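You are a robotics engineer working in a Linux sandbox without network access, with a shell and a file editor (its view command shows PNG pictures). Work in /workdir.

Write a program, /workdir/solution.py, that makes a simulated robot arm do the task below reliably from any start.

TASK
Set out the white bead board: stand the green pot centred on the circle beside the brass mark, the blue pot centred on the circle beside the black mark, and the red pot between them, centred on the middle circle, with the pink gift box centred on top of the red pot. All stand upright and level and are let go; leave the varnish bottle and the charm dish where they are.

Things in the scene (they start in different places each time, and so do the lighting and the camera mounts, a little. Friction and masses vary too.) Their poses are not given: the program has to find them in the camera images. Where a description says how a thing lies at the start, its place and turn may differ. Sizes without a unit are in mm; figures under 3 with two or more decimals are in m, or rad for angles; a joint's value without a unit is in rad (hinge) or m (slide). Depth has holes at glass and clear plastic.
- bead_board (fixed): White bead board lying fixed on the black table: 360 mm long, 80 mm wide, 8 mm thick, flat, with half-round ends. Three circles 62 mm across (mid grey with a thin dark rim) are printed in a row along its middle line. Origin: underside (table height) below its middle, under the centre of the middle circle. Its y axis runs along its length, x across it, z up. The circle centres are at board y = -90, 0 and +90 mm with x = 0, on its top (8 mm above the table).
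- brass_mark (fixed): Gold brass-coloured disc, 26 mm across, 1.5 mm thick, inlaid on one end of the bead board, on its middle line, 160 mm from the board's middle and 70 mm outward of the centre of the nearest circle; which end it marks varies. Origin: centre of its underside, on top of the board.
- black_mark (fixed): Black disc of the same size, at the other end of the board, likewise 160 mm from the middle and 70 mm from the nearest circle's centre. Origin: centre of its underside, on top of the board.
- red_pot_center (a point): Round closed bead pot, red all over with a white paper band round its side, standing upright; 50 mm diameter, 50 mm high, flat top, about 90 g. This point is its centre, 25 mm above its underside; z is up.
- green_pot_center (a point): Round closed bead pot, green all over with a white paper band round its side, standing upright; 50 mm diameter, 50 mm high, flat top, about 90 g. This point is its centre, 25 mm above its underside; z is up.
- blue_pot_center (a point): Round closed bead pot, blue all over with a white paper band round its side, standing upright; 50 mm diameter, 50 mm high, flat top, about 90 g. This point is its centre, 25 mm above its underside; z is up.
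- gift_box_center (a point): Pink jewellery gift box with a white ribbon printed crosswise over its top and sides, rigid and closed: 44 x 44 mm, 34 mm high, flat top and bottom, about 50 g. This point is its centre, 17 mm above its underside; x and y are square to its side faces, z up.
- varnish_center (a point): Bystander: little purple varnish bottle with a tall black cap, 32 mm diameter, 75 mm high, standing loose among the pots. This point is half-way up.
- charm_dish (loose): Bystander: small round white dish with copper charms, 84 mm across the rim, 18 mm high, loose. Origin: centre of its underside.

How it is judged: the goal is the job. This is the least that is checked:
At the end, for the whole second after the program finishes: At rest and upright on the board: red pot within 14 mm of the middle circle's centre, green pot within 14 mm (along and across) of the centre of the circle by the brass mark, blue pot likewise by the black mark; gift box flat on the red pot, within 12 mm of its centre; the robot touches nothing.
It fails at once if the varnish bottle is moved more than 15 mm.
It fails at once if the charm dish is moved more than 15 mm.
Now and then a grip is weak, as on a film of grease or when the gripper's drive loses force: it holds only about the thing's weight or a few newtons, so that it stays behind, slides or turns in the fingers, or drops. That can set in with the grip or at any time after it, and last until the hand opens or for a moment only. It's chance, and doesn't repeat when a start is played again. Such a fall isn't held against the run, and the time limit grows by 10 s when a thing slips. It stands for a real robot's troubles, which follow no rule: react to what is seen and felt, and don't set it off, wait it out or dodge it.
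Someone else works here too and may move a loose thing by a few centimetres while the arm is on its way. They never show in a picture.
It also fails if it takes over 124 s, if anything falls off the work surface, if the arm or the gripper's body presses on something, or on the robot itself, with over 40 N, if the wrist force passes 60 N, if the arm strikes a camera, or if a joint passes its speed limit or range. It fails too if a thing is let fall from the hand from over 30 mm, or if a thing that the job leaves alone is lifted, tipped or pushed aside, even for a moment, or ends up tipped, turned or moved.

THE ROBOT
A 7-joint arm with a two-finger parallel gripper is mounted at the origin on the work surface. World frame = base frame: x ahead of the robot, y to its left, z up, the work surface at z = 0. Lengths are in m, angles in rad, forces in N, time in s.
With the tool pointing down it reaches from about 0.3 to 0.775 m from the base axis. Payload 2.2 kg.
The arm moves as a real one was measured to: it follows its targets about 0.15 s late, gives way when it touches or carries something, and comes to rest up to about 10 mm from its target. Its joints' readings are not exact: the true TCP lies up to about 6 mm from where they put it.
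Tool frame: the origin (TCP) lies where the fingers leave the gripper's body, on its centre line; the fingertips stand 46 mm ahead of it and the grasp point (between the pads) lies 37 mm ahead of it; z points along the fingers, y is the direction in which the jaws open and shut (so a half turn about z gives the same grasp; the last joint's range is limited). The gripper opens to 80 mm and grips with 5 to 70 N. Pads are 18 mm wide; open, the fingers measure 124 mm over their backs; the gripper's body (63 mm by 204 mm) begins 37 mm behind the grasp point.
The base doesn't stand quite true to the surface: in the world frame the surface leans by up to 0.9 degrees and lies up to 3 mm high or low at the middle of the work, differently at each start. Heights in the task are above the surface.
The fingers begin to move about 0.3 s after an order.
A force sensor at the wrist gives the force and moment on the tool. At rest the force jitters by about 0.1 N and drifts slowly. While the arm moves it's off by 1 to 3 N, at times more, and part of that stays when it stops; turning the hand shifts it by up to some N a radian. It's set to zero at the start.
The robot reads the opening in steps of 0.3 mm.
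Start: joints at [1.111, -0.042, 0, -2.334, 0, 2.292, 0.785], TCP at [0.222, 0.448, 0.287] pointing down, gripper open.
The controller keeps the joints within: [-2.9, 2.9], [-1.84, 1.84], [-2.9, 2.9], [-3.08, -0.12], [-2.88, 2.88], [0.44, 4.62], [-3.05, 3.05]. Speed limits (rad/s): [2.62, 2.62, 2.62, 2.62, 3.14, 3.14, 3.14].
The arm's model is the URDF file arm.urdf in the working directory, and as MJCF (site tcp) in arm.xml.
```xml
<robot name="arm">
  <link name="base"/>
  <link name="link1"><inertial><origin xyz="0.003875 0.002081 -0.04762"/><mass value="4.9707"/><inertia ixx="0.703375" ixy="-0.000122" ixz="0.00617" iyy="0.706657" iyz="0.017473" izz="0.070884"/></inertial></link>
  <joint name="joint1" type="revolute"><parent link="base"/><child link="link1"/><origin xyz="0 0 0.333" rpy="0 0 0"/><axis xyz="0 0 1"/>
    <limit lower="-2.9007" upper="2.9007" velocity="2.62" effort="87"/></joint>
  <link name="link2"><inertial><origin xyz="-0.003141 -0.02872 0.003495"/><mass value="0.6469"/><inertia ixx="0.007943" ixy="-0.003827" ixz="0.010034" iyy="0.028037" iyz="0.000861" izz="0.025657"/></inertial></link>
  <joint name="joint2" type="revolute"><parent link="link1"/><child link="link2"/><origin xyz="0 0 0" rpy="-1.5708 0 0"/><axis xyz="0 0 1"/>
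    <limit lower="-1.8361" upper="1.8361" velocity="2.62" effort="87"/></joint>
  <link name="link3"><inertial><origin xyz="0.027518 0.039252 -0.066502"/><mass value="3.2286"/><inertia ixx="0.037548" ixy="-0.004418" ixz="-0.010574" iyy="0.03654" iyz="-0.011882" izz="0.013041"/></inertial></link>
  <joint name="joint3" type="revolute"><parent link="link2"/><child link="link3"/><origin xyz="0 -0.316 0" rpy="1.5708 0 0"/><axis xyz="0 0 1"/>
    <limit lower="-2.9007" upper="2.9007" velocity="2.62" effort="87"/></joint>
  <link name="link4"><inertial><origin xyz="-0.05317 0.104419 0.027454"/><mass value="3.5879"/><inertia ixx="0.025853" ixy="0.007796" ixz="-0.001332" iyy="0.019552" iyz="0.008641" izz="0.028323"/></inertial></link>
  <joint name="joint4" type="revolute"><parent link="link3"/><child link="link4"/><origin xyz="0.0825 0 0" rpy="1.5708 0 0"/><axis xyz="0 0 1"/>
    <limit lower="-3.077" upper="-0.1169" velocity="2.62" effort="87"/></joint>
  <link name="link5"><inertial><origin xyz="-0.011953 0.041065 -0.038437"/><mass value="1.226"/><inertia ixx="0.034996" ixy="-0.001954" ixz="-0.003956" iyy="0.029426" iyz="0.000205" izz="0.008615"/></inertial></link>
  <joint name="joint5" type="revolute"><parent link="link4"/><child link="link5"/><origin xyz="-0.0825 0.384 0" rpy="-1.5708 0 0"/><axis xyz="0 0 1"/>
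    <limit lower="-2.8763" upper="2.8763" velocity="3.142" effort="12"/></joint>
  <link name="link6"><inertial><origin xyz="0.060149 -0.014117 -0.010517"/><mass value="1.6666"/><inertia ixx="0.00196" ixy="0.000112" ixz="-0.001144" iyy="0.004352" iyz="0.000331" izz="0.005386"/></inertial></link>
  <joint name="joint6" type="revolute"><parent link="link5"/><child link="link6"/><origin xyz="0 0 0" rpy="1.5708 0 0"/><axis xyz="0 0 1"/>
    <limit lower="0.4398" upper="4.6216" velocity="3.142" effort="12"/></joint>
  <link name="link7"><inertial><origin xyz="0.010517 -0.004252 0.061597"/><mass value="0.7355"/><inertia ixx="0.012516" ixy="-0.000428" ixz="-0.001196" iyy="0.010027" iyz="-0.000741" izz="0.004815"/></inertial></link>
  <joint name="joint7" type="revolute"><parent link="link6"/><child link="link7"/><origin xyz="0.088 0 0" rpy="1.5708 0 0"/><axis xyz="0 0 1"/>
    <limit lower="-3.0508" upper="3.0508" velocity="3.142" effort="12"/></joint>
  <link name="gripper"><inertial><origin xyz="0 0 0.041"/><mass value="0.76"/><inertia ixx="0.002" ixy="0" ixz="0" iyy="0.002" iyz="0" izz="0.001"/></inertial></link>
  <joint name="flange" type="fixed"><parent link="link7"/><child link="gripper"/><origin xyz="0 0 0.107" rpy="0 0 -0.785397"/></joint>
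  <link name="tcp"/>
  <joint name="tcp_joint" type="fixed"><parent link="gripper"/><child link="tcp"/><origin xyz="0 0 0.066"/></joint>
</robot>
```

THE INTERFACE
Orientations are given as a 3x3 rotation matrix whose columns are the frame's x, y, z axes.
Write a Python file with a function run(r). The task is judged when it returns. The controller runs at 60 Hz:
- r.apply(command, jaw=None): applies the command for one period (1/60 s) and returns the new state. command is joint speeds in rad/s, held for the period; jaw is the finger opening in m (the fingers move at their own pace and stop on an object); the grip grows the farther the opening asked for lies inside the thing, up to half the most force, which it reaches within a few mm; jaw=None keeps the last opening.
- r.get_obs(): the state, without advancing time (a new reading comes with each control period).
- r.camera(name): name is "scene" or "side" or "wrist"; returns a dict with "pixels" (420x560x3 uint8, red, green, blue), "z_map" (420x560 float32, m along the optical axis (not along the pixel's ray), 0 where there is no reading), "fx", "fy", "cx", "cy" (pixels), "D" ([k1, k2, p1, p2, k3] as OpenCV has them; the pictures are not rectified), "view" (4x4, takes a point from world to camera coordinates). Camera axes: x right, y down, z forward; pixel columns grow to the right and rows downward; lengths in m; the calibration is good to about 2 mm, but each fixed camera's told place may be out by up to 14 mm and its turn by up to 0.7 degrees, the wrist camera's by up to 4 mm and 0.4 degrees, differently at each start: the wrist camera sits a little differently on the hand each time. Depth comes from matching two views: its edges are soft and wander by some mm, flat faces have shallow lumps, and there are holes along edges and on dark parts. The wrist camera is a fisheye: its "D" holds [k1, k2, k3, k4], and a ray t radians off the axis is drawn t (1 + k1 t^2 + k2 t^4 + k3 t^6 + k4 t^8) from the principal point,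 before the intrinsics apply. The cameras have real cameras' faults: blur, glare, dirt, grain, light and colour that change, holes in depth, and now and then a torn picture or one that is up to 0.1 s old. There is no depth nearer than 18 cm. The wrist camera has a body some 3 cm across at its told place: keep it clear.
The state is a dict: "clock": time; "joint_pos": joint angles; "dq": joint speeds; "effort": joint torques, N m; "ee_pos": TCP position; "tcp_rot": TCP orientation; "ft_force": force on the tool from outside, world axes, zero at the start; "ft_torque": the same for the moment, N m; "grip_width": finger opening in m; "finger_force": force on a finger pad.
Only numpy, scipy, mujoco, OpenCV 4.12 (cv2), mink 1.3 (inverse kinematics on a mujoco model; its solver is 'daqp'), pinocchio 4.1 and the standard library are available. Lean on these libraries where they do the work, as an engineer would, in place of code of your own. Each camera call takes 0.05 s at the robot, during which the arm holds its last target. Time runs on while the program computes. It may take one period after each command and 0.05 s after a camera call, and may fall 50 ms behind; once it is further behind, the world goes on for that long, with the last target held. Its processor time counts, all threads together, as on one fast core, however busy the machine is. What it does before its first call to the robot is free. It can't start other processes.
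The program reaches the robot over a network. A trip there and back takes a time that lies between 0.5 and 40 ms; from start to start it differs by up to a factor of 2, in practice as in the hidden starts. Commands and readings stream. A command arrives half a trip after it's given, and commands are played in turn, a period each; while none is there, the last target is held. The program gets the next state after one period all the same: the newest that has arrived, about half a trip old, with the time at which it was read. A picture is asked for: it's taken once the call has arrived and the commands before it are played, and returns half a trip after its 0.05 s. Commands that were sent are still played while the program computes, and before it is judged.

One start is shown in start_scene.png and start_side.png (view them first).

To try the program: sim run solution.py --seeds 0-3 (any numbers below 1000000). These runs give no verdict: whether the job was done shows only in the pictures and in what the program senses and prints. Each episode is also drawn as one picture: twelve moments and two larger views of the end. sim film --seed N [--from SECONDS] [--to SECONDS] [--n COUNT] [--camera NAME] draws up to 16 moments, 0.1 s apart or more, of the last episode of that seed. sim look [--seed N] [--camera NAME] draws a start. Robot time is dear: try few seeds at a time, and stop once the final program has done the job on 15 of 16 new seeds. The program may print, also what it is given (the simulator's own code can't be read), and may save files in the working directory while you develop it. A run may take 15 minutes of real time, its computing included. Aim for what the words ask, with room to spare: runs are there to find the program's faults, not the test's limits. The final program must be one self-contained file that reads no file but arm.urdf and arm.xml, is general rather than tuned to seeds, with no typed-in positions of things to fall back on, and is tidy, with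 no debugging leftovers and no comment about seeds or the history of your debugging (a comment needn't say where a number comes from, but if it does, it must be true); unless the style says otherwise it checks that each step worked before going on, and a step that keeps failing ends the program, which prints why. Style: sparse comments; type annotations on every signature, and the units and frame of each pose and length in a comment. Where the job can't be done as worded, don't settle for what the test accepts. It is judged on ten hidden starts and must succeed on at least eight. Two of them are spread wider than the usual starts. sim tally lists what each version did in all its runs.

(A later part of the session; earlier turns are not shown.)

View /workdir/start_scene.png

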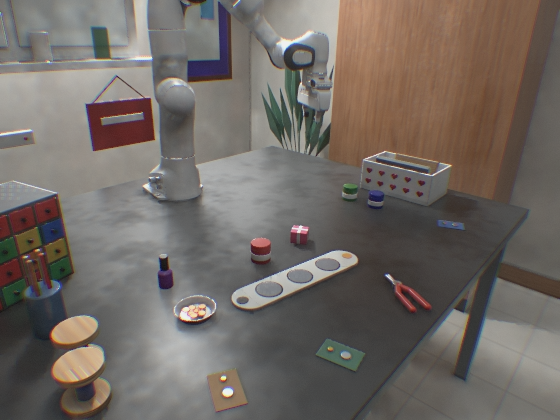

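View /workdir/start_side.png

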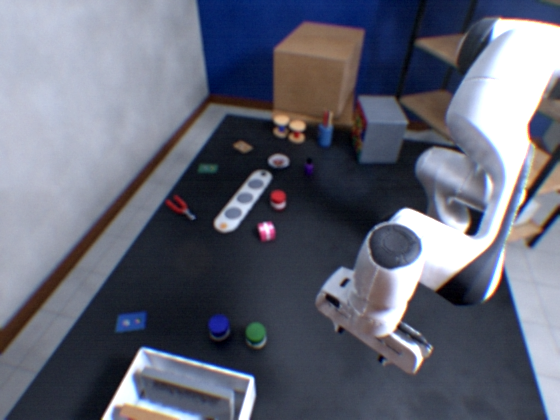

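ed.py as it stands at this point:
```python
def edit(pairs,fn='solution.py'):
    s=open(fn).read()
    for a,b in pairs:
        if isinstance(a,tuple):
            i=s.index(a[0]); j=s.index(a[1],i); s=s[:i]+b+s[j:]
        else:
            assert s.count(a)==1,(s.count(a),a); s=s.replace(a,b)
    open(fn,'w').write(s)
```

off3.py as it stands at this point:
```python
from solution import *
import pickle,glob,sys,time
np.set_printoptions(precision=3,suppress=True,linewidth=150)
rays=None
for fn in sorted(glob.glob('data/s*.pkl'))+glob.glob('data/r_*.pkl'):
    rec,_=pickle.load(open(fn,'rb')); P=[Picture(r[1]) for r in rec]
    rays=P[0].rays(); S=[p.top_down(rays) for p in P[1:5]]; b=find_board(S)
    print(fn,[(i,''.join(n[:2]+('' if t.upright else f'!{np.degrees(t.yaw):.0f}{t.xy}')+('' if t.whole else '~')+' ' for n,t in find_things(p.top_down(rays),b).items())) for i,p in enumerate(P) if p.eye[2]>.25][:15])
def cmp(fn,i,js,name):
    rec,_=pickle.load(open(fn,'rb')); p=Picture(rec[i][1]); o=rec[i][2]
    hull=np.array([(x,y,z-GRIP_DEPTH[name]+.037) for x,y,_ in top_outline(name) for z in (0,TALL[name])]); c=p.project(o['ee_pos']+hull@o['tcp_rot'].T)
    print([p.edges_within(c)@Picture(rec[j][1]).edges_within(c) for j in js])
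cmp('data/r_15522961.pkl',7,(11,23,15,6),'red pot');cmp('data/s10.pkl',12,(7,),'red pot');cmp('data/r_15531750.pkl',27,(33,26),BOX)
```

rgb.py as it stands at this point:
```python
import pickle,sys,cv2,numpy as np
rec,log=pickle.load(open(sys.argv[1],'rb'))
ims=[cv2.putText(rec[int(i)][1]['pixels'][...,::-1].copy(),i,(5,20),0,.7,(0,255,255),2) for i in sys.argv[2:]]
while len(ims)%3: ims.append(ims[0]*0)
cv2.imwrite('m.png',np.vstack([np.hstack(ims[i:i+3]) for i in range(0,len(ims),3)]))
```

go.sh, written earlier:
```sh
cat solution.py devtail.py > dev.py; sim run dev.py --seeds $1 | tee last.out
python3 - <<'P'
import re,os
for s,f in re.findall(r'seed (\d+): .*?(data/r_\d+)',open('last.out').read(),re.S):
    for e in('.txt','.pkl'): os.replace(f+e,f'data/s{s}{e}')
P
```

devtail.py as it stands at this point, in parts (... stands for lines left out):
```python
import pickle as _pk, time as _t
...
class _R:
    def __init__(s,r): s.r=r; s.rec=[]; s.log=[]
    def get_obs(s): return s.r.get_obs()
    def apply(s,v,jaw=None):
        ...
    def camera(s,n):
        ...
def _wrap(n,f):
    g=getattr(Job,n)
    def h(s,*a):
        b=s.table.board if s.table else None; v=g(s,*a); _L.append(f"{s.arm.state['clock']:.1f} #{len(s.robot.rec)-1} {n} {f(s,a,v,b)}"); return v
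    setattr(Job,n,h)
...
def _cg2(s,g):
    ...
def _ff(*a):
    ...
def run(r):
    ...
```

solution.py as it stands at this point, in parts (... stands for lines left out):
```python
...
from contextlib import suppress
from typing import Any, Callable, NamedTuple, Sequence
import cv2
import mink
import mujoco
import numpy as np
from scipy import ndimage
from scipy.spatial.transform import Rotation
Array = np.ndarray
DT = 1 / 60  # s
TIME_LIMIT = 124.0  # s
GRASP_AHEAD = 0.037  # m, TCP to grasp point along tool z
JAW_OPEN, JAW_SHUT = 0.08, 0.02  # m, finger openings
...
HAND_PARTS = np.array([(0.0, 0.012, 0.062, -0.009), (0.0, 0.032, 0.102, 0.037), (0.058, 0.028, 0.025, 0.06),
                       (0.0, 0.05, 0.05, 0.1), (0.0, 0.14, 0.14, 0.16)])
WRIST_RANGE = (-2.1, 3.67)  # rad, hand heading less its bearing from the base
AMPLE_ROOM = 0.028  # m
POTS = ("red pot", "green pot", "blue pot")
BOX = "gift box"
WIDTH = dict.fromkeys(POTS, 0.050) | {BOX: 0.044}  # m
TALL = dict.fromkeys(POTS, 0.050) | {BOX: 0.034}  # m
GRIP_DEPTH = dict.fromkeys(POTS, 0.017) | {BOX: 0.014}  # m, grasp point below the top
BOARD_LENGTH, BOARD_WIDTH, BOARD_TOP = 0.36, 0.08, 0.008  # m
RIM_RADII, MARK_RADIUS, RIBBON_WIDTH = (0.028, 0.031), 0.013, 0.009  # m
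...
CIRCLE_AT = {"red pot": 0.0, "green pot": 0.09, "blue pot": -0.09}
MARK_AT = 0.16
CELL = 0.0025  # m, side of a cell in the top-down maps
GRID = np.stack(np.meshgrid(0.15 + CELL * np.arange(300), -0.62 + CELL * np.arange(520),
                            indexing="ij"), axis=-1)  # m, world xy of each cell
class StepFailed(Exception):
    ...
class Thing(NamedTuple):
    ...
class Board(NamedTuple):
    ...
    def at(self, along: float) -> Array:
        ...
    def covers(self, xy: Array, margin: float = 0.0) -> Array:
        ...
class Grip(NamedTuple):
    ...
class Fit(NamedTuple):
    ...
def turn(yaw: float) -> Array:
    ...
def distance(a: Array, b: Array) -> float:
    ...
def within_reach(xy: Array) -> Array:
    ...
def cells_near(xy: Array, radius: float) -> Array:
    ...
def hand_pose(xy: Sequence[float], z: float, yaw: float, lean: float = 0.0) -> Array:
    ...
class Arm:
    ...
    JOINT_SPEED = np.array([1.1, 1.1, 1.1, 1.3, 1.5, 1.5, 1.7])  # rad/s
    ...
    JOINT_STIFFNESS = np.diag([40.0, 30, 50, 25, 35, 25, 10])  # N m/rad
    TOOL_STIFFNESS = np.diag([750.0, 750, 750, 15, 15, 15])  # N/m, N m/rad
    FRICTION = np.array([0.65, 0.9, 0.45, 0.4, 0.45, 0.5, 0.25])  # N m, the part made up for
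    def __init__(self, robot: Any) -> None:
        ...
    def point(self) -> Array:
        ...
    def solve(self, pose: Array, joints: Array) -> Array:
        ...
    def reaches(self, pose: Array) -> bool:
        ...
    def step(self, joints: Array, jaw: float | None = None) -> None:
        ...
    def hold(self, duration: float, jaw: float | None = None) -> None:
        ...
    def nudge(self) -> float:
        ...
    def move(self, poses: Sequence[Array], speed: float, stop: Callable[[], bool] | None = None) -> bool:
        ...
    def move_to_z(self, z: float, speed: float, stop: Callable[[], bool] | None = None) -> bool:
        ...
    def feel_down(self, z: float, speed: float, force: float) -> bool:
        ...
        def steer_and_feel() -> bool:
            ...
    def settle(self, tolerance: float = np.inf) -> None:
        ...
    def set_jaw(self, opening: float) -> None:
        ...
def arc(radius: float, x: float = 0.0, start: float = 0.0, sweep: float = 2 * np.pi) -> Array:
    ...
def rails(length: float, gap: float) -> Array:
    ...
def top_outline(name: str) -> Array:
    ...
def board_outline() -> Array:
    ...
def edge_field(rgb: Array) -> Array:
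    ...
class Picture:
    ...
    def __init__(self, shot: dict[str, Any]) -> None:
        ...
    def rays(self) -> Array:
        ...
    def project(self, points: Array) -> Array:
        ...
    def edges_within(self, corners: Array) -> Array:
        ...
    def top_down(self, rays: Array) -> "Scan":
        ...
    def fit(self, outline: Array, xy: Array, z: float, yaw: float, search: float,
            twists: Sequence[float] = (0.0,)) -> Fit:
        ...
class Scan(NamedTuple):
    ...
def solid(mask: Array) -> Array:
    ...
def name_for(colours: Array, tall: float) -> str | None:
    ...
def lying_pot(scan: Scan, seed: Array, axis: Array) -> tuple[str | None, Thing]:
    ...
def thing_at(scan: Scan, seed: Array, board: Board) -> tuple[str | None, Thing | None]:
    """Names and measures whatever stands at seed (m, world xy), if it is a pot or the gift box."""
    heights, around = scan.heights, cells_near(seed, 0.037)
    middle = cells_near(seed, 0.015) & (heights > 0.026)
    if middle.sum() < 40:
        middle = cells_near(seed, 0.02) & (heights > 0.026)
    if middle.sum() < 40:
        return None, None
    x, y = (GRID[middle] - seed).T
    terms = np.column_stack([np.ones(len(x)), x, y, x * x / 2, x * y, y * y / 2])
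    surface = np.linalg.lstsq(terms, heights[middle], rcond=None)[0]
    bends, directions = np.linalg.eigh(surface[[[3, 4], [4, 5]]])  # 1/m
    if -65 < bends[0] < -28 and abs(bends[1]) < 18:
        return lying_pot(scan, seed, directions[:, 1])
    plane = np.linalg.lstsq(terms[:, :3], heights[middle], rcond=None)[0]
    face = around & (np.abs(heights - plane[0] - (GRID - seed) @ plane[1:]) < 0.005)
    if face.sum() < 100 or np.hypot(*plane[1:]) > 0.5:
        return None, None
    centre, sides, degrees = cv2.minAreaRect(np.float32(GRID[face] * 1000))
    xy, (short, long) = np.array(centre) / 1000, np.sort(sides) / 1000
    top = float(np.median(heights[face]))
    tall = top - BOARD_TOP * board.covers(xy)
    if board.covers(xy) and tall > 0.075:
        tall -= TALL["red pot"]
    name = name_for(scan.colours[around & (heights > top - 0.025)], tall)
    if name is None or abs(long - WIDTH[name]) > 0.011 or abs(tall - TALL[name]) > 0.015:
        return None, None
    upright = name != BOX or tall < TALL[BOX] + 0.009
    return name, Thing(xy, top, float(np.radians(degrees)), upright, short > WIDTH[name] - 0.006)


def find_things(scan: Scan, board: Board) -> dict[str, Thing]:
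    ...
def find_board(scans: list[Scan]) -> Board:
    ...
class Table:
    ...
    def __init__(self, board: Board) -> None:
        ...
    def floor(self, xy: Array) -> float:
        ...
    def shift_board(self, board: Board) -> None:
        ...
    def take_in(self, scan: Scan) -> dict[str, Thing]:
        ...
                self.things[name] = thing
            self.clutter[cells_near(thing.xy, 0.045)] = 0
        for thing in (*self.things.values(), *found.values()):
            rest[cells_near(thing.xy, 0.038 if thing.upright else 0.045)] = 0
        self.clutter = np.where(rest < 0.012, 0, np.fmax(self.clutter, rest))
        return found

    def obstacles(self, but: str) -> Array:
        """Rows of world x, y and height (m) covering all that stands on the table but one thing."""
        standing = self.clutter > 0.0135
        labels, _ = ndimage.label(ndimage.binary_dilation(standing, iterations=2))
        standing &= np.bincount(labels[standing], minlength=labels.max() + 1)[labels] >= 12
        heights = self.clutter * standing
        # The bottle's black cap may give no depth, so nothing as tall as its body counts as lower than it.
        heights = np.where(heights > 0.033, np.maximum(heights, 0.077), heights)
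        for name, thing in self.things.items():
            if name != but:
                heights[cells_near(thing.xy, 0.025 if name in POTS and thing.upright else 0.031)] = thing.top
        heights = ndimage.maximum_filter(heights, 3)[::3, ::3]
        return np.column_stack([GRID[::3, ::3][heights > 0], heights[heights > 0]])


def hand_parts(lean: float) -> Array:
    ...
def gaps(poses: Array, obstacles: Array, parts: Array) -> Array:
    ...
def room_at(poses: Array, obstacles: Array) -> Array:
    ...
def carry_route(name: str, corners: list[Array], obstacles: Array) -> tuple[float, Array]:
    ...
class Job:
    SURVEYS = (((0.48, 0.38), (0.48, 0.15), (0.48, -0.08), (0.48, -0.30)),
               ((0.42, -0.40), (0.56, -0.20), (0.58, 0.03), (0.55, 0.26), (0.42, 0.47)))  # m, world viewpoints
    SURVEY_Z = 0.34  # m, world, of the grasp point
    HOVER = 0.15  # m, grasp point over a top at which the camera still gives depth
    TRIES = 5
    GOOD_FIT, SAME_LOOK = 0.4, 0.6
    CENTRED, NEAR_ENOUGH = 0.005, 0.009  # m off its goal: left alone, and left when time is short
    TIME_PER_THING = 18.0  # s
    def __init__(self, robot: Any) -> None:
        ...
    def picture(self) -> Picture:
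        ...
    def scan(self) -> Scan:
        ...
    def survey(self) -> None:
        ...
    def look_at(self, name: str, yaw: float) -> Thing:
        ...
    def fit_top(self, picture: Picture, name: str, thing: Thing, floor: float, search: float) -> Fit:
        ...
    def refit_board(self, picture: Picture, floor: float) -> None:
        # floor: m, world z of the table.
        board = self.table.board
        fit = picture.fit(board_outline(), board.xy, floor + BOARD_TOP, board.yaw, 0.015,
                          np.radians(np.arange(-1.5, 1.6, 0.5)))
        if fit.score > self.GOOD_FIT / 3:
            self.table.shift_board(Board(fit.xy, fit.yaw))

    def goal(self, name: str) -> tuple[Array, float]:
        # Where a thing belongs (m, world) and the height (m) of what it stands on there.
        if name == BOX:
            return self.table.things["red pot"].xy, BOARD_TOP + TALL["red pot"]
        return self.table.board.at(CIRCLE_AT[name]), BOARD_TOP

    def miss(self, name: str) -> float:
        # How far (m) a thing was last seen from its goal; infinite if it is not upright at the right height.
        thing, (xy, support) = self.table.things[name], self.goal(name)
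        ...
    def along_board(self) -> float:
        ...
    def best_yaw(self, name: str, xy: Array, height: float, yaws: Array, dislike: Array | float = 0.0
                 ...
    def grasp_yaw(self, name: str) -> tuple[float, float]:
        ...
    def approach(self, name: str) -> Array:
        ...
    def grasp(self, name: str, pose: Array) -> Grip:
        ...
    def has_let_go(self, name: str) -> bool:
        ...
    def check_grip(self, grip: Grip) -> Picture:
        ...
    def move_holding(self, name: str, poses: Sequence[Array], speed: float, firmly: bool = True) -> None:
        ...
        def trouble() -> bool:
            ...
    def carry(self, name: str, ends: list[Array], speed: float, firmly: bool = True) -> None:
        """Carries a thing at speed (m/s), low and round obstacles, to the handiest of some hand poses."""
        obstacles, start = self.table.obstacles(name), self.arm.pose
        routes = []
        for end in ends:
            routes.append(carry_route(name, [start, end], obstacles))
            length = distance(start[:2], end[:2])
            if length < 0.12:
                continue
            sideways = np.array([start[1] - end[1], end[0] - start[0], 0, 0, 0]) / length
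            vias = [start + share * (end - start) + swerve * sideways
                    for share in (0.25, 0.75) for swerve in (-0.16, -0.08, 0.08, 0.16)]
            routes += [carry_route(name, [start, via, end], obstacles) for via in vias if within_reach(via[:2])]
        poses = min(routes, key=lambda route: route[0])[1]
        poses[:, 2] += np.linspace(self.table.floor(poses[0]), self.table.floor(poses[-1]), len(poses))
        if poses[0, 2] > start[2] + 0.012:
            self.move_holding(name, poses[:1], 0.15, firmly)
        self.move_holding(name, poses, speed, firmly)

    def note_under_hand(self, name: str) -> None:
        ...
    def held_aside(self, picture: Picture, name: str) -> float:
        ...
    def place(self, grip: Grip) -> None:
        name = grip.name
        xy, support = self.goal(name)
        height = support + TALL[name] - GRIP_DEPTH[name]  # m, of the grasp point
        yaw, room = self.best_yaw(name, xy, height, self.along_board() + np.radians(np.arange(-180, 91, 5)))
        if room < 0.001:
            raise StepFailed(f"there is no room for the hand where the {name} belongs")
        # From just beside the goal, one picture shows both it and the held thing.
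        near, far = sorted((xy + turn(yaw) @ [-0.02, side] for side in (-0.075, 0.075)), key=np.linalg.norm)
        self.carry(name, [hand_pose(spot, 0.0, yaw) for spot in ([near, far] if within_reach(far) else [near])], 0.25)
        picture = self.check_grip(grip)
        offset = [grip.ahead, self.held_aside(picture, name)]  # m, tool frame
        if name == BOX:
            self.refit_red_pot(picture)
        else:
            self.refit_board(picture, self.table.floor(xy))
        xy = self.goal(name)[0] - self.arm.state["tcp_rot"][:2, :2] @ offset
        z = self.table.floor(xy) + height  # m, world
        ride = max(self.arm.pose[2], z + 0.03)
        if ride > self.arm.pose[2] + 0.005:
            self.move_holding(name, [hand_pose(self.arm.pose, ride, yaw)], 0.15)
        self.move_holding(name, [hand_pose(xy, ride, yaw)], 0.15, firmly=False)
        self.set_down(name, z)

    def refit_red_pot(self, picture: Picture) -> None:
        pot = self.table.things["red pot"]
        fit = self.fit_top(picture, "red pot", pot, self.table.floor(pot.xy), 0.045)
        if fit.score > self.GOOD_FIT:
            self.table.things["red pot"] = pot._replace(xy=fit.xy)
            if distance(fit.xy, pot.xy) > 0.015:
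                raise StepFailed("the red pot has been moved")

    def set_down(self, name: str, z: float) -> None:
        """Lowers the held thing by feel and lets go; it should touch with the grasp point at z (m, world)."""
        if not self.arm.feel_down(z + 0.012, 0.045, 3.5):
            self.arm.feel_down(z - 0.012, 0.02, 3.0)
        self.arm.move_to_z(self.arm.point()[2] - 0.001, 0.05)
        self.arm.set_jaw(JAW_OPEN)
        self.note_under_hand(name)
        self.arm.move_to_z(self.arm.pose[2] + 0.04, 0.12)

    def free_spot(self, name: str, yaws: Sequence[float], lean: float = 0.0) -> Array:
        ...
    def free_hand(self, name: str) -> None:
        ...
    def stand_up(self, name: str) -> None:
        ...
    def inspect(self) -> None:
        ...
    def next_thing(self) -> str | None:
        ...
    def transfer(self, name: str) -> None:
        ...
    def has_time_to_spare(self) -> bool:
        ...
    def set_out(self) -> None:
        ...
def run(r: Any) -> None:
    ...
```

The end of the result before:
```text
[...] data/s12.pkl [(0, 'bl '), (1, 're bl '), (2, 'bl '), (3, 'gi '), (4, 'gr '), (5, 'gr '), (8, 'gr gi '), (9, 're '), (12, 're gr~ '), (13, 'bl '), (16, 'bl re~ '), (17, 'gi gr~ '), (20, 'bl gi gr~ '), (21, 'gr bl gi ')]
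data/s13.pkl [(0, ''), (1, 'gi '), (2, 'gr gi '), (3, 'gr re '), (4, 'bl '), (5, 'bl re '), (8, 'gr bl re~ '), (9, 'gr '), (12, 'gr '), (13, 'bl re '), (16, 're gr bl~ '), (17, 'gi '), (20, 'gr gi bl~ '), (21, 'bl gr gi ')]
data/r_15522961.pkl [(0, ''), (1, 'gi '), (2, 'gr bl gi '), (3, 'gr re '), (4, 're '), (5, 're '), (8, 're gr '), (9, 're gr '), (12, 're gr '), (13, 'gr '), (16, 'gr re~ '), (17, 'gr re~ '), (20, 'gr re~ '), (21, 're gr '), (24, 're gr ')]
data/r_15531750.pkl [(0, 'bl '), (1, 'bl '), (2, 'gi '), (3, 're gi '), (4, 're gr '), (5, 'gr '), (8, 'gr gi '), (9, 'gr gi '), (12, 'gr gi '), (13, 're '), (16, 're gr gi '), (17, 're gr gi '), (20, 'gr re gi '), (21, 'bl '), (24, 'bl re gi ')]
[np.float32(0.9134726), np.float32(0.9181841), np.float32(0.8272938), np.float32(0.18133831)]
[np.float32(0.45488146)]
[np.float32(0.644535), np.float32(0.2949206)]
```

```bash
cd /workdir; python3 - <<'E'
from ed import edit
edit([
(("    heights, around = scan.heights","    x, y = (GRID[middle]"),'''    heights = scan.heights
    raised = cells_near(seed, 0.034) & (heights > 0.026)
    if raised.sum() < 80:
        return None, None
    seed = GRID[raised & (heights > np.percentile(heights[raised], 80) - 0.014)].mean(axis=0)
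    around, middle = cells_near(seed, 0.037), cells_near(seed, 0.017) & raised
    if middle.sum() < 40:
        return None, None
''')])
E
python3 off3.py | head -3; bash go.sh 10-11; bash go.sh 14-16; grep -h -E "MISS|LOOK|released|room" data/s1[01456].txt
```

```text
data/s10.pkl [(0, ''), (1, 'bl re gi '), (2, 're gi '), (3, 'gr~ '), (4, 'gr '), (5, 'gr '), (8, 'gr!170[ 0.621 -0.093] gi '), (9, 'gr!176[ 0.62  -0.093] gi '), (10, 're bl~ '), (13, 're gi '), (14, 'gr!172[ 0.621 -0.093] re '), (15, 'gr!171[ 0.621 -0.093] re gi '), (17, 'gr!172[ 0.621 -0.093] re '), (18, 'gr!174[ 0.621 -0.092] re gi '), (20, 'gr!170[ 0.621 -0.093] re ')]
data/s11.pkl [(0, 're~ '), (1, 'gr re '), (2, 're '), (3, 'bl '), (4, 'bl gi '), (5, 'bl '), (8, 're bl '), (9, 're bl '), (12, 're bl '), (13, 'gr '), (14, 'gr '), (15, 'gr '), (16, 'gr '), (17, 'gr ')]
data/s12.pkl [(0, 'bl '), (1, 're bl '), (2, 'bl '), (3, 'gi '), (4, 'gr '), (5, 'gr '), (8, 'gr gi '), (9, 're '), (12, 're gr~ '), (13, 'bl '), (16, 'bl re~ '), (17, 'gi gr~ '), (20, 'bl gi gr~ '), (21, 'gr bl gi ')]
seed 10: stopped at 15.23 s: the program stopped with an error, or used up its computing time (15.23 s, 0.54 s of it while the program computed)
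  peaks (forces smoothed over 0.04 s; joint_speed as a share of its limit): {'wrist_N': 2.79, 'joint_speed': 0.46}
  printed:
    Traceback (most recent call last):
      File "/workdir/dev.py", line 989, in run
        try: _run(R)
             ~~~~^^^
      File "/workdir/dev.py", line 949, in run
        job.set_out()
        ~~~~~~~~~~~^^
      File "/workdir/dev.py", line 936, in set_out
        self.transfer(name)
        ~~~~~~~~~~~~~^^^^^^
      File "/workdir/dev.py", line 968, in h
        b=s.table.board if s.table else None; v=g(s,*a); _L.append(f"{s.arm.state['clock']:.1f} #{len(s.robot.rec)-1} {n} {f(s,a,v,b)}"); return v
                                                ~^^^^^^
      File "/workdir/dev.py", line 919, in transfer
        self.place(grip)
        ~~~~~~~~~~^^^^^^
      File "/workdir/dev.py", line 811, in place
        self.move_holding(name, [hand_pose(xy, ride, yaw)], 0.15, firmly=False)
        ~~~~~~~~~~~~~~~~~^^^^^^^^^^^^^^^^^^^^^^^^^^^^^^^^^^^^^^^^^^^^^^^^^^^^^^
    TypeError: _wrap.<locals>.h() got an unexpected keyword argument 'firmly'
    data/r_16429390 peak 4.0 at 0.6
seed 11: stopped at 15.87 s: the program stopped with an error, or used up its computing time (15.87 s, 0.52 s of it while the program computed)
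  peaks (forces smoothed over 0.04 s; joint_speed as a share of its limit): {'wrist_N': 2.53, 'joint_speed': 0.46}
  printed:
    Traceback (most recent call last):
      File "/workdir/dev.py", line 989, in run
        try: _run(R)
             ~~~~^^^
      File "/workdir/dev.py", line 949, in run
        job.set_out()
        ~~~~~~~~~~~^^
      File "/workdir/dev.py", line 936, in set_out
        self.transfer(name)
        ~~~~~~~~~~~~~^^^^^^
      File "/workdir/dev.py", line 968, in h
        b=s.table.board if s.table else None; v=g(s,*a); _L.append(f"{s.arm.state['clock']:.1f} #{len(s.robot.rec)-1} {n} {f(s,a,v,b)}"); return v
                                                ~^^^^^^
      File "/workdir/dev.py", line 919, in transfer
        self.place(grip)
        ~~~~~~~~~~^^^^^^
      File "/workdir/dev.py", line 811, in place
        self.move_holding(name, [hand_pose(xy, ride, yaw)], 0.15, firmly=False)
        ~~~~~~~~~~~~~~~~~^^^^^^^^^^^^^^^^^^^^^^^^^^^^^^^^^^^^^^^^^^^^^^^^^^^^^^
    TypeError: _wrap.<locals>.h() got an unexpected keyword argument 'firmly'
    data/r_16429963 peak 4.8 at 2.8
seed 10 drawn, picture: /workdir/pics/film_11_10.png
seed 11 drawn, picture: /workdir/pics/film_11_11.png
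2 run
seed 14: stopped at 15.78 s: the program stopped with an error, or used up its computing time (15.78 s, 0.57 s of it while the program computed)
  peaks (forces smoothed over 0.04 s; joint_speed as a share of its limit): {'wrist_N': 2.54, 'joint_speed': 0.46}
  printed:
    Traceback (most recent call last):
      File "/workdir/dev.py", line 989, in run
        try: _run(R)
             ~~~~^^^
      File "/workdir/dev.py", line 949, in run
        job.set_out()
        ~~~~~~~~~~~^^
      File "/workdir/dev.py", line 936, in set_out
        self.transfer(name)
        ~~~~~~~~~~~~~^^^^^^
      File "/workdir/dev.py", line 968, in h
        b=s.table.board if s.table else None; v=g(s,*a); _L.append(f"{s.arm.state['clock']:.1f} #{len(s.robot.rec)-1} {n} {f(s,a,v,b)}"); return v
                                                ~^^^^^^
      File "/workdir/dev.py", line 919, in transfer
        self.place(grip)
        ~~~~~~~~~~^^^^^^
      File "/workdir/dev.py", line 811, in place
        self.move_holding(name, [hand_pose(xy, ride, yaw)], 0.15, firmly=False)
        ~~~~~~~~~~~~~~~~~^^^^^^^^^^^^^^^^^^^^^^^^^^^^^^^^^^^^^^^^^^^^^^^^^^^^^^
    TypeError: _wrap.<locals>.h() got an unexpected keyword argument 'firmly'
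    data/r_16443825 peak 5.1 at 2.4
seed 15: stopped at 16.32 s: the program stopped with an error, or used up its computing time (16.32 s, 0.59 s of it while the program computed)
  peaks (forces smoothed over 0.04 s; joint_speed as a share of its limit): {'wrist_N': 2.53, 'joint_speed': 0.46}
  printed:
    Traceback (most recent call last):
      File "/workdir/dev.py", line 989, in run
        try: _run(R)
             ~~~~^^^
      File "/workdir/dev.py", line 949, in run
        job.set_out()
        ~~~~~~~~~~~^^
      File "/workdir/dev.py", line 936, in set_out
        self.transfer(name)
        ~~~~~~~~~~~~~^^^^^^
      File "/workdir/dev.py", line 968, in h
        b=s.table.board if s.table else None; v=g(s,*a); _L.append(f"{s.arm.state['clock']:.1f} #{len(s.robot.rec)-1} {n} {f(s,a,v,b)}"); return v
                                                ~^^^^^^
      File "/workdir/dev.py", line 919, in transfer
        self.place(grip)
        ~~~~~~~~~~^^^^^^
      File "/workdir/dev.py", line 811, in place
        self.move_holding(name, [hand_pose(xy, ride, yaw)], 0.15, firmly=False)
        ~~~~~~~~~~~~~~~~~^^^^^^^^^^^^^^^^^^^^^^^^^^^^^^^^^^^^^^^^^^^^^^^^^^^^^^
    TypeError: _wrap.<locals>.h() got an unexpected keyword argument 'firmly'
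    data/r_16444210 peak 3.8 at 0.6
seed 16: stopped at 15.37 s: the program stopped with an error, or used up its computing time (15.37 s, 0.58 s of it while the program computed)
  peaks (forces smoothed over 0.04 s; joint_speed as a share of its limit): {'wrist_N': 2.5, 'joint_speed': 0.46}; upsets: ['red_pot was moved 20 mm at 14.4 s']
  printed:
    Traceback (most recent call last):
      File "/workdir/dev.py", line 989, in run
        try: _run(R)
             ~~~~^^^
      File "/workdir/dev.py", line 949, in run
        job.set_out()
        ~~~~~~~~~~~^^
      File "/workdir/dev.py", line 936, in set_out
        self.transfer(name)
        ~~~~~~~~~~~~~^^^^^^
      File "/workdir/dev.py", line 968, in h
        b=s.table.board if s.table else None; v=g(s,*a); _L.append(f"{s.arm.state['clock']:.1f} #{len(s.robot.rec)-1} {n} {f(s,a,v,b)}"); return v
                                                ~^^^^^^
      File "/workdir/dev.py", line 919, in transfer
        self.place(grip)
        ~~~~~~~~~~^^^^^^
      File "/workdir/dev.py", line 811, in place
        self.move_holding(name, [hand_pose(xy, ride, yaw)], 0.15, firmly=False)
        ~~~~~~~~~~~~~~~~~^^^^^^^^^^^^^^^^^^^^^^^^^^^^^^^^^^^^^^^^^^^^^^^^^^^^^^
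    TypeError: _wrap.<locals>.h() got an unexpected keyword argument 'firmly'
    data/r_16443630 peak 4.7 at 7.8
seed 14 drawn, picture: /workdir/pics/film_14_14.png
seed 15 drawn, picture: /workdir/pics/film_14_15.png
seed 16 drawn, picture: /workdir/pics/film_14_16.png
3 run
12.1 #7 grasp ahead 0.3 yaw 79 room 28 w 49.2
13.2 #8 LOOK green pot 0.95
15.2 #9 LOOK green pot 0.82
12.4 #7 grasp ahead -0.3 yaw 74 room 28 w 49.2
13.4 #8 LOOK blue pot 0.94
15.8 #9 LOOK blue pot 0.75
13.1 #7 grasp ahead -0.2 yaw 103 room 28 w 49.2
14.2 #8 LOOK red pot 0.99
15.7 #9 LOOK red pot 0.92
13.3 #7 grasp ahead -0.7 yaw 75 room 28 w 49.2
14.3 #8 LOOK red pot 0.94
16.2 #9 LOOK red pot 0.72
12.4 #7 grasp ahead 0.5 yaw 85 room 28 w 49.2
13.5 #8 LOOK green pot 0.91
15.3 #9 LOOK green pot 0.89
```

```bash
cd /workdir; python3 - <<'E'
from ed import edit
edit([("def h(s,*a):","def h(s,*a,**k):"),("v=g(s,*a);","v=g(s,*a,**k);")],'devtail.py')
edit([('''but: str) -> Array:
        """Rows of world x, y and height (m) covering all that stands on the table but one thing."""''',
'''but: str, slack: float = 0.0) -> Array:
        """Rows of world x, y and height (m) covering all that stands on the table but one thing.
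        Things not yet on the board count as `slack` (m) wider, in case they have been moved."""'''),
("                heights[cells_near(thing.xy, 0.025 if name in POTS and thing.upright else 0.031)] = thing.top",
"""                radius = 0.025 if name in POTS and thing.upright else 0.031  # m
                taken = cells_near(thing.xy, radius + slack * (not self.board.covers(thing.xy)))
                heights[taken] = np.maximum(heights[taken], thing.top)"""),
("obstacles, start = self.table.obstacles(name), self.arm.pose","obstacles, start = self.table.obstacles(name, slack=0.015), self.arm.pose"),
("0.4, 0.6\n","0.4, 0.57\n"),
])
E
bash go.sh 11; cat data/s11.txt
```

```text
seed 11: ran (94.85 s, 1.52 s of it while the program computed)
  peaks (forces smoothed over 0.04 s; joint_speed as a share of its limit): {'wrist_N': 5.66, 'joint_speed': 0.56}
  printed:
    At 31 s, the red pot slipped or was knocked
    At 77 s, the gift box slipped or was knocked
    Done, mm off centre: red pot 6.3, green pot 1.8, blue pot 4.1, gift box 3.8
    data/r_16742402 peak 12.1 at 18.5
seed 11 drawn, picture: /workdir/pics/film_15_11.png
1 run
8.1 #5 fit_top blue pot sc 0.78 xy [ 420. -185.] d [0. 0.] top 50.6 floor -4.3
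9.5 #6 fit_top blue pot sc 0.74 xy [ 422.8 -186.4] d [ 2.8 -1.4] top 50.6 floor -4.3
12.2 #7 grasp ahead -0.3 yaw 74 room 28 w 49.2
13.3 #7 move_holding zmax 65 err [ 1.2  0.1 -0.4]
13.3 #8 LOOK blue pot 0.94
15.6 #8 move_holding zmax 71 err [-0.8  0.7 -1.4]
15.6 #9 LOOK blue pot 0.75
15.6 #9 held_aside 1.4
15.6 #9 refit_board sc 0.39 d [ 2.1 -5.7] 0.0
17.0 #9 move_holding zmax 70 err [-0.5  1.3 -2.2]
20.4 #9 set_down released 2.4 above nominal
21.6 #10 refit_board sc 0.79 d [-2.3  5. ] 0.0
21.6 #10 fit_top blue pot sc 0.77 xy [582.5 135. ] d [0. 0.] top 58.6 floor -4.6
21.6 #10 transfer blue pot MISS 3.4 [-1.2 -3.2]
23.1 #11 fit_top red pot sc 0.86 xy [426.2 173.8] d [0. 0.] top 50.6 floor -5.7
24.5 #12 fit_top red pot sc 0.75 xy [429.1 173. ] d [ 2.8 -0.7] top 50.6 floor -5.7
27.2 #13 grasp ahead -0.8 yaw 74 room 28 w 49.2
31.4 #13 set_down released 8.3 above nominal
32.6 #14 fit_top red pot sc 0.86 xy [428.1 173. ] d [-0.7 -0.7] top 50.6 floor -5.7
34.0 #15 fit_top red pot sc 0.72 xy [430.9 171.6] d [ 2.8 -1.4] top 50.6 floor -5.7
36.8 #16 grasp ahead -0.8 yaw 74 room 28 w 49.2
37.8 #16 move_holding zmax 64 err [ 0.9  0.4 -0.4]
37.8 #17 LOOK red pot 0.97
39.2 #17 move_holding zmax 70 err [-0.3 -1.7 -0.9]
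39.2 #18 LOOK red pot 0.78
39.2 #18 held_aside 0.7
39.2 #18 refit_board sc 0.31 d [ 3.6 -0.3] 1.5
40.6 #18 move_holding zmax 70 err [ 0.  -0.4 -1.8]
44.0 #18 set_down released 1.2 above nominal
45.2 #19 refit_board sc 0.73 d [-5.1 -0.2] -1.5
45.2 #19 fit_top red pot sc 0.79 xy [560.5  53. ] d [-0.7 -0.7] top 58.6 floor -4.4
45.2 #19 transfer red pot MISS 3.2 [2.5 2. ]
48.2 #20 fit_top green pot sc 0.83 xy [515.1 443.6] d [-0.5  0.5] top 50.4 floor -2.6
50.2 #21 fit_top green pot sc 0.65 xy [518.6 440.2] d [ 3.5 -3.5] top 50.4 floor -2.6
52.9 #22 grasp ahead 0.0 yaw -76 room 12 w 49.2
54.0 #22 move_holding zmax 67 err [ 0.8  0.1 -2.2]
54.0 #23 LOOK green pot 0.90
54.9 #23 move_holding zmax 89 err [ 0.7  0.  -2. ]
58.3 #23 move_holding zmax 89 err [-0.2 -2.  -1.5]
58.3 #24 LOOK green pot 0.66
58.3 #24 held_aside 1.4
58.3 #24 refit_board sc 0.31 d [1.7 1. ] 1.5
59.7 #24 move_holding zmax 71 err [ 0.  -1.  -2.3]
62.9 #24 set_down released 5.4 above nominal
64.2 #25 refit_board sc 0.46 d [-2.9 -0. ] -1.0
64.2 #25 fit_top green pot sc 0.68 xy [534.4 -36.2] d [0.7 0. ] top 58.6 floor -4.3
64.2 #25 transfer green pot MISS 1.5 [ 0.8 -1.3]
66.2 #26 fit_top gift box sc 0.63 xy [ 526.1 -397.7] d [-0.9  0.4] top 34.8 floor -1.5
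67.6 #27 fit_top gift box sc 0.64 xy [ 527.7 -401.6] d [ 1.6 -3.9] top 34.8 floor -1.5
70.4 #28 grasp ahead -0.6 yaw 22 room 28 w 43.9
71.4 #28 move_holding zmax 55 err [ 1.4 -0.9 -1. ]
71.4 #29 LOOK gift box 0.96
76.9 #29 set_down released 6.0 above nominal
78.2 #30 fit_top gift box sc 0.65 xy [419.5 -87.6] d [-0.6  0.4] top 34.8 floor -4.5
79.6 #31 fit_top gift box sc 0.61 xy [422.2 -88.7] d [ 2.7 -1.1] top 34.8 floor -4.3
82.4 #32 grasp ahead -0.6 yaw 54 room 28 w 43.9
83.4 #32 move_holding zmax 52 err [ 1.2 -0.2  0.1]
83.4 #33 LOOK gift box 0.94
85.2 #33 move_holding zmax 83 err [ 0.1 -0.5 -2.5]
85.2 #34 LOOK gift box 0.81
85.2 #34 held_aside 0.7
85.2 #34 fit_top red pot sc 0.69 xy [562.9  53.8] d [4.2 0. ] top 58.7 floor -4.3
86.1 #34 move_holding zmax 104 err [ 1.5 -0.4 -0.4]
87.4 #34 move_holding zmax 104 err [ 0.4 -0.1 -1.7]
90.8 #34 set_down released 1.5 above nominal
92.0 #35 refit_board sc 0.69 d [ 1.2 -1. ] -0.5
92.0 #35 fit_top gift box sc 0.55 xy [560.9  55. ] d [-0.2 -0.7] top 92.9 floor -4.5
92.0 #35 transfer gift box MISS 4.0 [-3.2  2.3]
93.3 #36 refit_board sc 0.67 d [-0.7  0.2] 0.0
```

```bash
cd /workdir; cat > tr.py <<'E'
import pickle,sys,numpy as np
np.set_printoptions(precision=2,suppress=True,linewidth=200,threshold=9999)
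L=pickle.load(open(f'data/s{sys.argv[1]}.pkl','rb'))[1]*[1,1e3,1e3,1e3,1,1,1,1e3,1]
print(L[(L[:,0]>float(sys.argv[2]))&(L[:,0]<float(sys.argv[3]))][::int(sys.argv[4])])
E
python3 tr.py 11 27 30.6 10; python3 tr.py 11 72 76.2 10; python3 rgb.py data/s11.pkl 22 23 24 7 9 36
```

View /workdir/m.png

```text
[[ 27.02 430.22 173.7   64.83  -0.09  -0.31   0.15  55.22   0.02]
 [ 27.18 430.28 173.69  64.86  -0.29  -0.22   0.25  49.2   34.91]
 [ 27.43 430.28 173.69  64.86  -0.25  -0.16   0.28  49.2   34.91]
 [ 27.6  430.36 173.72  64.92  -0.02  -0.65  -0.87  49.2   34.91]
 [ 27.77 433.27 174.87  71.2   -0.26   0.18  -0.85  49.2   34.91]
 [ 27.93 435.76 175.81  89.77  -0.03   0.03  -0.2   49.7    5.22]
 [ 28.1  432.8  174.57 101.21  -0.15  -0.14   0.66  49.2   35.  ]
 [ 28.27 429.78 173.36 100.36  -0.47  -0.24  -0.25  49.2   35.  ]
 [ 28.43 429.41 173.21 100.13   0.01   0.03  -0.19  49.2   35.  ]
 [ 28.6  427.92 172.61  97.47  -0.15   0.2   -0.09  49.2   35.  ]
 [ 28.77 425.6  171.71  90.17  -0.33  -0.12  -0.26  49.2   35.  ]
 [ 28.93 426.14 171.96  82.49   0.9   -0.43  -0.47  49.2   35.  ]
 [ 29.1  428.3  172.85  76.42  -0.13   0.14  -1.24  49.2   35.  ]
 [ 29.27 430.74 173.84  75.31   0.38  -0.07  -0.37  49.2   35.  ]
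 [ 29.43 430.58 173.78  74.45   0.1   -0.33  -0.43  49.2   35.  ]
 [ 29.6  430.26 173.63  72.51  -1.31  -0.46   3.96  49.2   35.  ]
 [ 29.77 430.28 173.63  72.48  -1.72  -0.35   4.8   49.2   35.  ]
 [ 29.93 430.29 173.64  72.51  -1.4   -0.51   3.81  49.2   35.  ]
 [ 30.1  430.29 173.64  72.51  -1.55  -0.35   3.9   49.2   35.  ]
 [ 30.27 430.27 173.63  72.5   -0.14  -0.12   0.29  53.21   0.  ]
 [ 30.43 430.27 173.63  72.5    0.    -0.1    0.36  69.02   0.  ]]
[[  72.01  524.9  -380.38   86.95    0.46   -1.98    0.01   43.92   34.8 ]
 [  72.17  516.48 -339.3    84.91   -0.38   -0.25    0.93   43.92   34.79]
 [  72.34  502.34 -297.11   85.78   -0.64   -0.74   -0.03   43.92   34.79]
 [  72.51  486.57 -257.08   86.5    -2.     -0.27    1.02   43.92   34.8 ]
 [  72.67  471.78 -216.67   86.34    0.27   -0.66   -0.51   43.92   34.79]
 [  72.84  457.42 -176.44   86.19   -0.36   -0.77    0.35   43.92   34.79]
 [  73.01  443.01 -136.57   86.26    0.63   -0.88    0.31   43.92   34.79]
 [  73.17  428.99  -97.21   86.87   -0.15    2.04   -0.61   43.92   35.  ]
 [  73.34  422.65  -79.3    91.4    -0.35    1.42   -0.18   43.92   35.  ]
 [  73.51  421.78  -84.85   93.68    0.24   -0.88   -0.11   43.92   35.  ]
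 [  73.67  421.31  -86.58   93.58   -0.21   -0.35   -0.09   43.92   35.  ]
 [  73.84  419.84  -88.09   90.28    0.62   -0.31   -0.07   43.92   35.  ]
 [  74.01  417.96  -88.49   82.28   -0.54    0.23   -0.09   43.92   35.  ]
 [  74.17  418.32  -88.38   74.41   -0.44   -0.97   -0.04   43.92   35.  ]
 [  74.34  419.88  -87.9    67.42   -0.25   -0.34   -0.72   43.92   35.  ]
 [  74.51  421.7   -87.84   63.99   -0.79   -0.21   -0.34   43.92   35.  ]
 [  74.67  422.5   -88.     63.87   -0.48   -0.18   -0.19   43.92   35.  ]
 [  74.84  421.63  -87.81   61.46   -0.34    0.17    0.05   43.92   35.  ]
 [  75.01  421.25  -87.75   58.54   -0.46    0.19    3.09   43.92   35.  ]
 [  75.17  421.54  -87.81   58.48   -0.75    0.11    4.08   43.92   35.  ]
 [  75.34  421.56  -87.82   58.53   -0.47    0.07    3.2    43.92   35.  ]
 [  75.51  421.56  -87.82   58.52   -0.46   -0.      3.08   43.92   35.  ]
 [  75.67  421.58  -87.82   58.53    0.07   -0.04    0.15   46.43    0.  ]
 [  75.84  421.58  -87.82   58.53   -0.09   -0.12    0.4    62.      0.  ]
 [  76.01  421.58  -87.82   58.53   -0.19   -0.16    0.03   77.56    0.  ]
 [  76.17  421.57  -87.82   58.53   -0.16   -0.14    0.46   79.82    0.  ]]
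```

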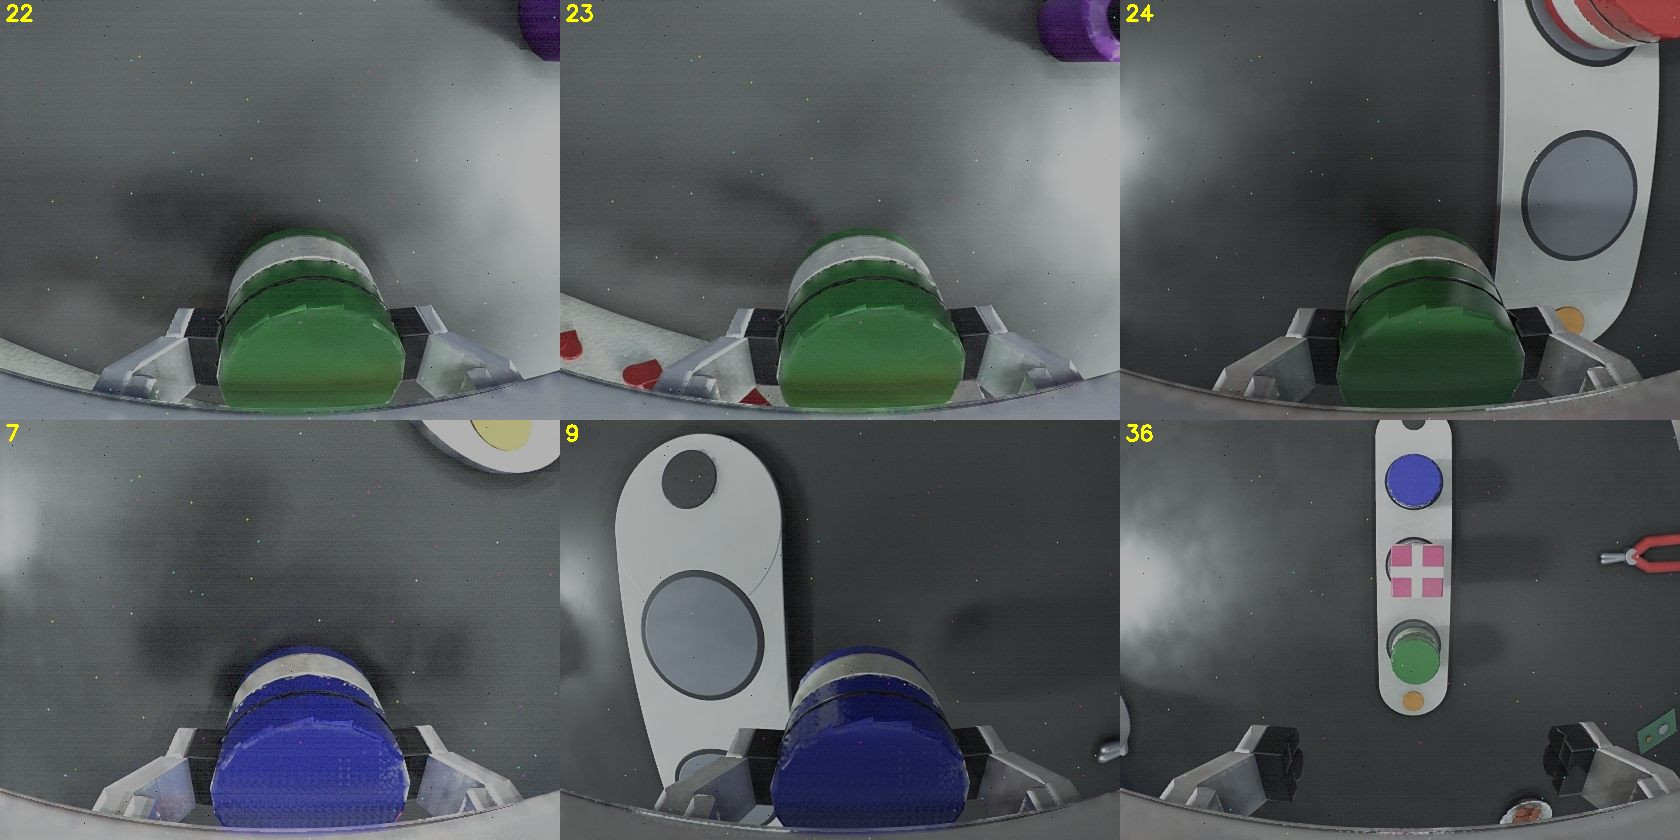

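```bash
cd /workdir; python3 - <<'E'
from ed import edit
edit([
(("        if name == BOX:\n            self.refit_red_pot","        z = self.table.floor(xy) + height"),'''        if name == BOX:
            xy = self.red_lid(picture)
        else:
            self.refit_board(picture, self.table.floor(xy))
            xy = self.goal(name)[0]
        xy = xy - self.arm.state["tcp_rot"][:2, :2] @ offset
'''),
(("    def refit_red_pot(","    def set_down("),'''    def red_lid(self, picture: Picture) -> Array:
        # Middle of the red pot's lid (m, world), which must still be where it was put.
        pot = self.table.things["red pot"]
        fit = self.fit_top(picture, "red pot", pot, self.table.floor(pot.xy), 0.045)
        if fit.score < self.GOOD_FIT:
            return pot.xy
        if distance(fit.xy, pot.xy) > 0.015:
            self.table.things["red pot"] = pot._replace(xy=fit.xy)
            raise StepFailed("the red pot has been moved")
        return fit.xy

'''),
("np.radians(np.arange(-1.5, 1.6, 0.5))","np.radians(np.arange(-2.5, 2.6, 0.5))"),
])
E
python3 -c "
import pickle;L=pickle.load(open('data/s11.pkl','rb'))[1];print(L[(L[:,0]>72)&(L[:,0]<74),8].min())"
cat > tiptail.py <<'E'
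_so=Job.set_out
def _so2(s):
    s.survey(); n='green pot'; t=s.look_at(n,np.pi/2)
    s.table.things[n]=t._replace(yaw=1.3 if t.xy[1]<0 else 3.0); s.stand_up(n); print('laid down',s.arm.state['clock'],s.look_at(n,np.pi/2))
    s.transfer(n); print('recovered',s.arm.state['clock'],s.miss(n))
Job.set_out=_so2
E
sed -i 's/cat solution.py devtail.py > dev.py/cat solution.py devtail.py $2 > dev.py/' go.sh; bash go.sh 10 tiptail.py; cat data/s10.txt; sim film --seed 10 --from 14 --to 45 --n 16
```

```text
2.7176910638809204
seed 10: ran (33.35 s, 0.58 s of it while the program computed)
  peaks (forces smoothed over 0.04 s; joint_speed as a share of its limit): {'wrist_N': 6.06, 'joint_speed': 0.56}
  printed:
    laid down 20.0417 Thing(xy=array([ 0.4, -0.3]), top=0.05036162585020065, yaw=-1.8091966594799842, upright=False, whole=True)
    Stopped: the green pot slipped or was knocked
    data/r_16903923 peak 14.5 at 30.2
seed 10 drawn, picture: /workdir/pics/film_16_10.png
1 run
8.0 #5 fit_top green pot sc 0.74 xy [ 431.9 -279.4] d [ 0.7 -0.7] top 50.4 floor -1.1
12.5 #6 grasp ahead 0.6 yaw 74 room 28 w 49.2
14.3 #6 move_holding zmax 79 err [ 1.2 -1.2 -2.6]
15.1 #6 move_holding zmax 74 err [-0.5  0.2 -1.3]
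16.4 #6 move_holding zmax 74 err [-2.5 -2.2 -3.8]
20.0 #6 set_down released 1.0 above nominal
21.7 #7 fit_top green pot sc 0.35 xy [ 430.4 -285.8] d [-2.9 -0. ] top 50.4 floor -1.1
22.8 #8 fit_top green pot sc 0.30 xy [ 431.1 -285.1] d [-2.   0.5] top 50.5 floor -1.3
28.2 #9 grasp ahead -0.1 yaw -105 room 28 w 49.2
32.0 #9 set_down released -0.3 above nominal
picture: /workdir/pics/part_1_10.png
```

View /workdir/pics/part_1_10.png

```bash
cd /workdir; python3 tr.py 10 28 29.6 3
```

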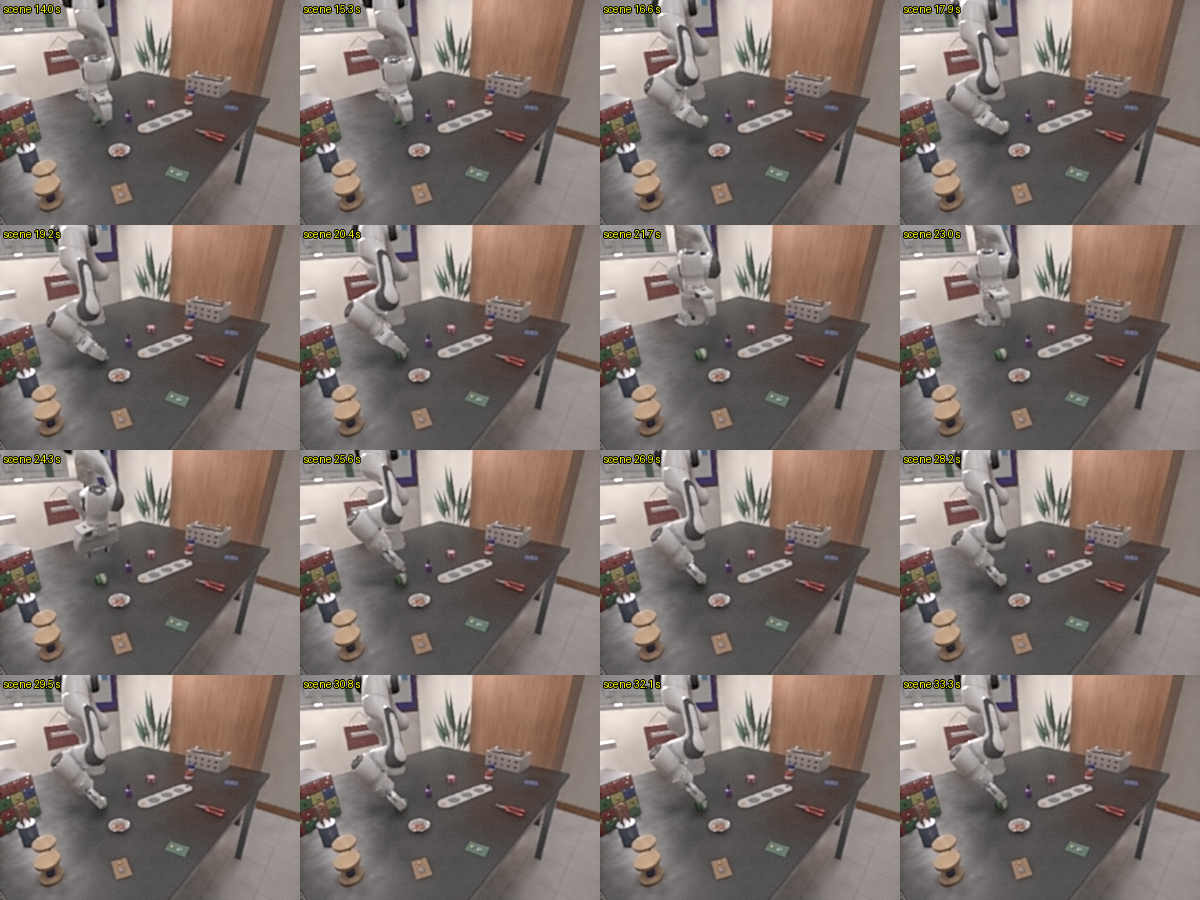

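```text
[[  28.02  428.44 -308.05   61.25    0.5     0.09    0.06   59.24    0.  ]
 [  28.07  428.43 -308.06   61.24    0.22    0.18    0.08   54.47    0.18]
 [  28.12  428.44 -308.05   61.24    0.54   -0.08    0.58   49.45   27.51]
 [  28.17  428.44 -308.06   61.25    0.46    0.31    0.73   49.2    35.  ]
 [  28.28  428.44 -308.05   61.25    0.44    0.26    0.66   49.2    35.  ]
 [  28.33  428.44 -308.06   61.25    0.35    0.15    0.65   49.45   14.74]
 [  28.38  428.44 -308.05   61.25    0.47    0.26    0.21   49.7     5.29]
 [  28.43  428.44 -308.06   61.25    0.44    0.33    0.26   49.7     4.64]
 [  28.48  428.44 -308.05   61.25    0.48    0.24    0.25   49.7     4.56]
 [  28.53  428.44 -308.06   61.25    0.49    0.21    0.42   49.7     4.56]
 [  28.58  428.44 -308.06   61.25    0.53    0.26    0.4    49.7     4.55]
 [  28.63  428.45 -308.05   61.25    0.5     0.19    0.3    49.7     4.55]
 [  28.68  428.44 -308.06   61.25    0.47    0.13    0.21   49.7     4.55]
 [  28.73  428.44 -308.06   61.25    0.49    0.26    0.27   49.7     4.55]
 [  28.78  428.44 -308.05   61.25    0.52    0.23    0.21   49.7     4.55]
 [  28.83  428.44 -308.05   61.25    0.48    0.21    0.36   49.7     4.55]
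 [  28.88  428.44 -308.06   61.25    0.56    0.3     0.32   49.7     4.55]
 [  28.93  428.45 -308.05   61.25    0.51    0.17    0.19   49.7     4.55]
 [  28.98  428.48 -308.09   61.34    0.53    0.24   -0.45   49.7     4.55]
 [  29.03  428.64 -308.22   61.75    0.64    0.23   -1.11   49.7     4.55]
 [  29.08  429.02 -308.55   62.73    0.8     0.04   -1.13   49.7     4.55]
 [  29.13  429.61 -309.06   64.26    1.2    -0.17   -1.46   48.94   35.  ]
 [  29.18  430.24 -309.61   66.16    0.41   -0.62   -0.87   48.94   35.  ]
 [  29.23  430.66 -309.96   68.18    0.42   -0.29   -0.9    48.94   35.  ]
 [  29.28  430.71 -310.01   70.02    0.03   -0.05   -0.67   48.94   35.  ]
 [  29.33  430.36 -309.71   71.38    0.44   -0.16   -0.67   48.94   35.  ]
 [  29.38  429.69 -309.13   72.14    0.68   -0.04   -0.3    48.94   35.  ]
 [  29.43  428.82 -308.39   72.37    1.04    0.28   -0.39   48.94   35.  ]
 [  29.48  427.94 -307.63   72.14    0.82    0.33   -0.43   48.94   35.  ]
 [  29.53  427.17 -306.96   71.56    0.86   -0.08   -1.04   48.94   35.  ]
 [  29.58  426.44 -306.34   71.      0.5    -0.3    -1.2    48.94   35.  ]]
```

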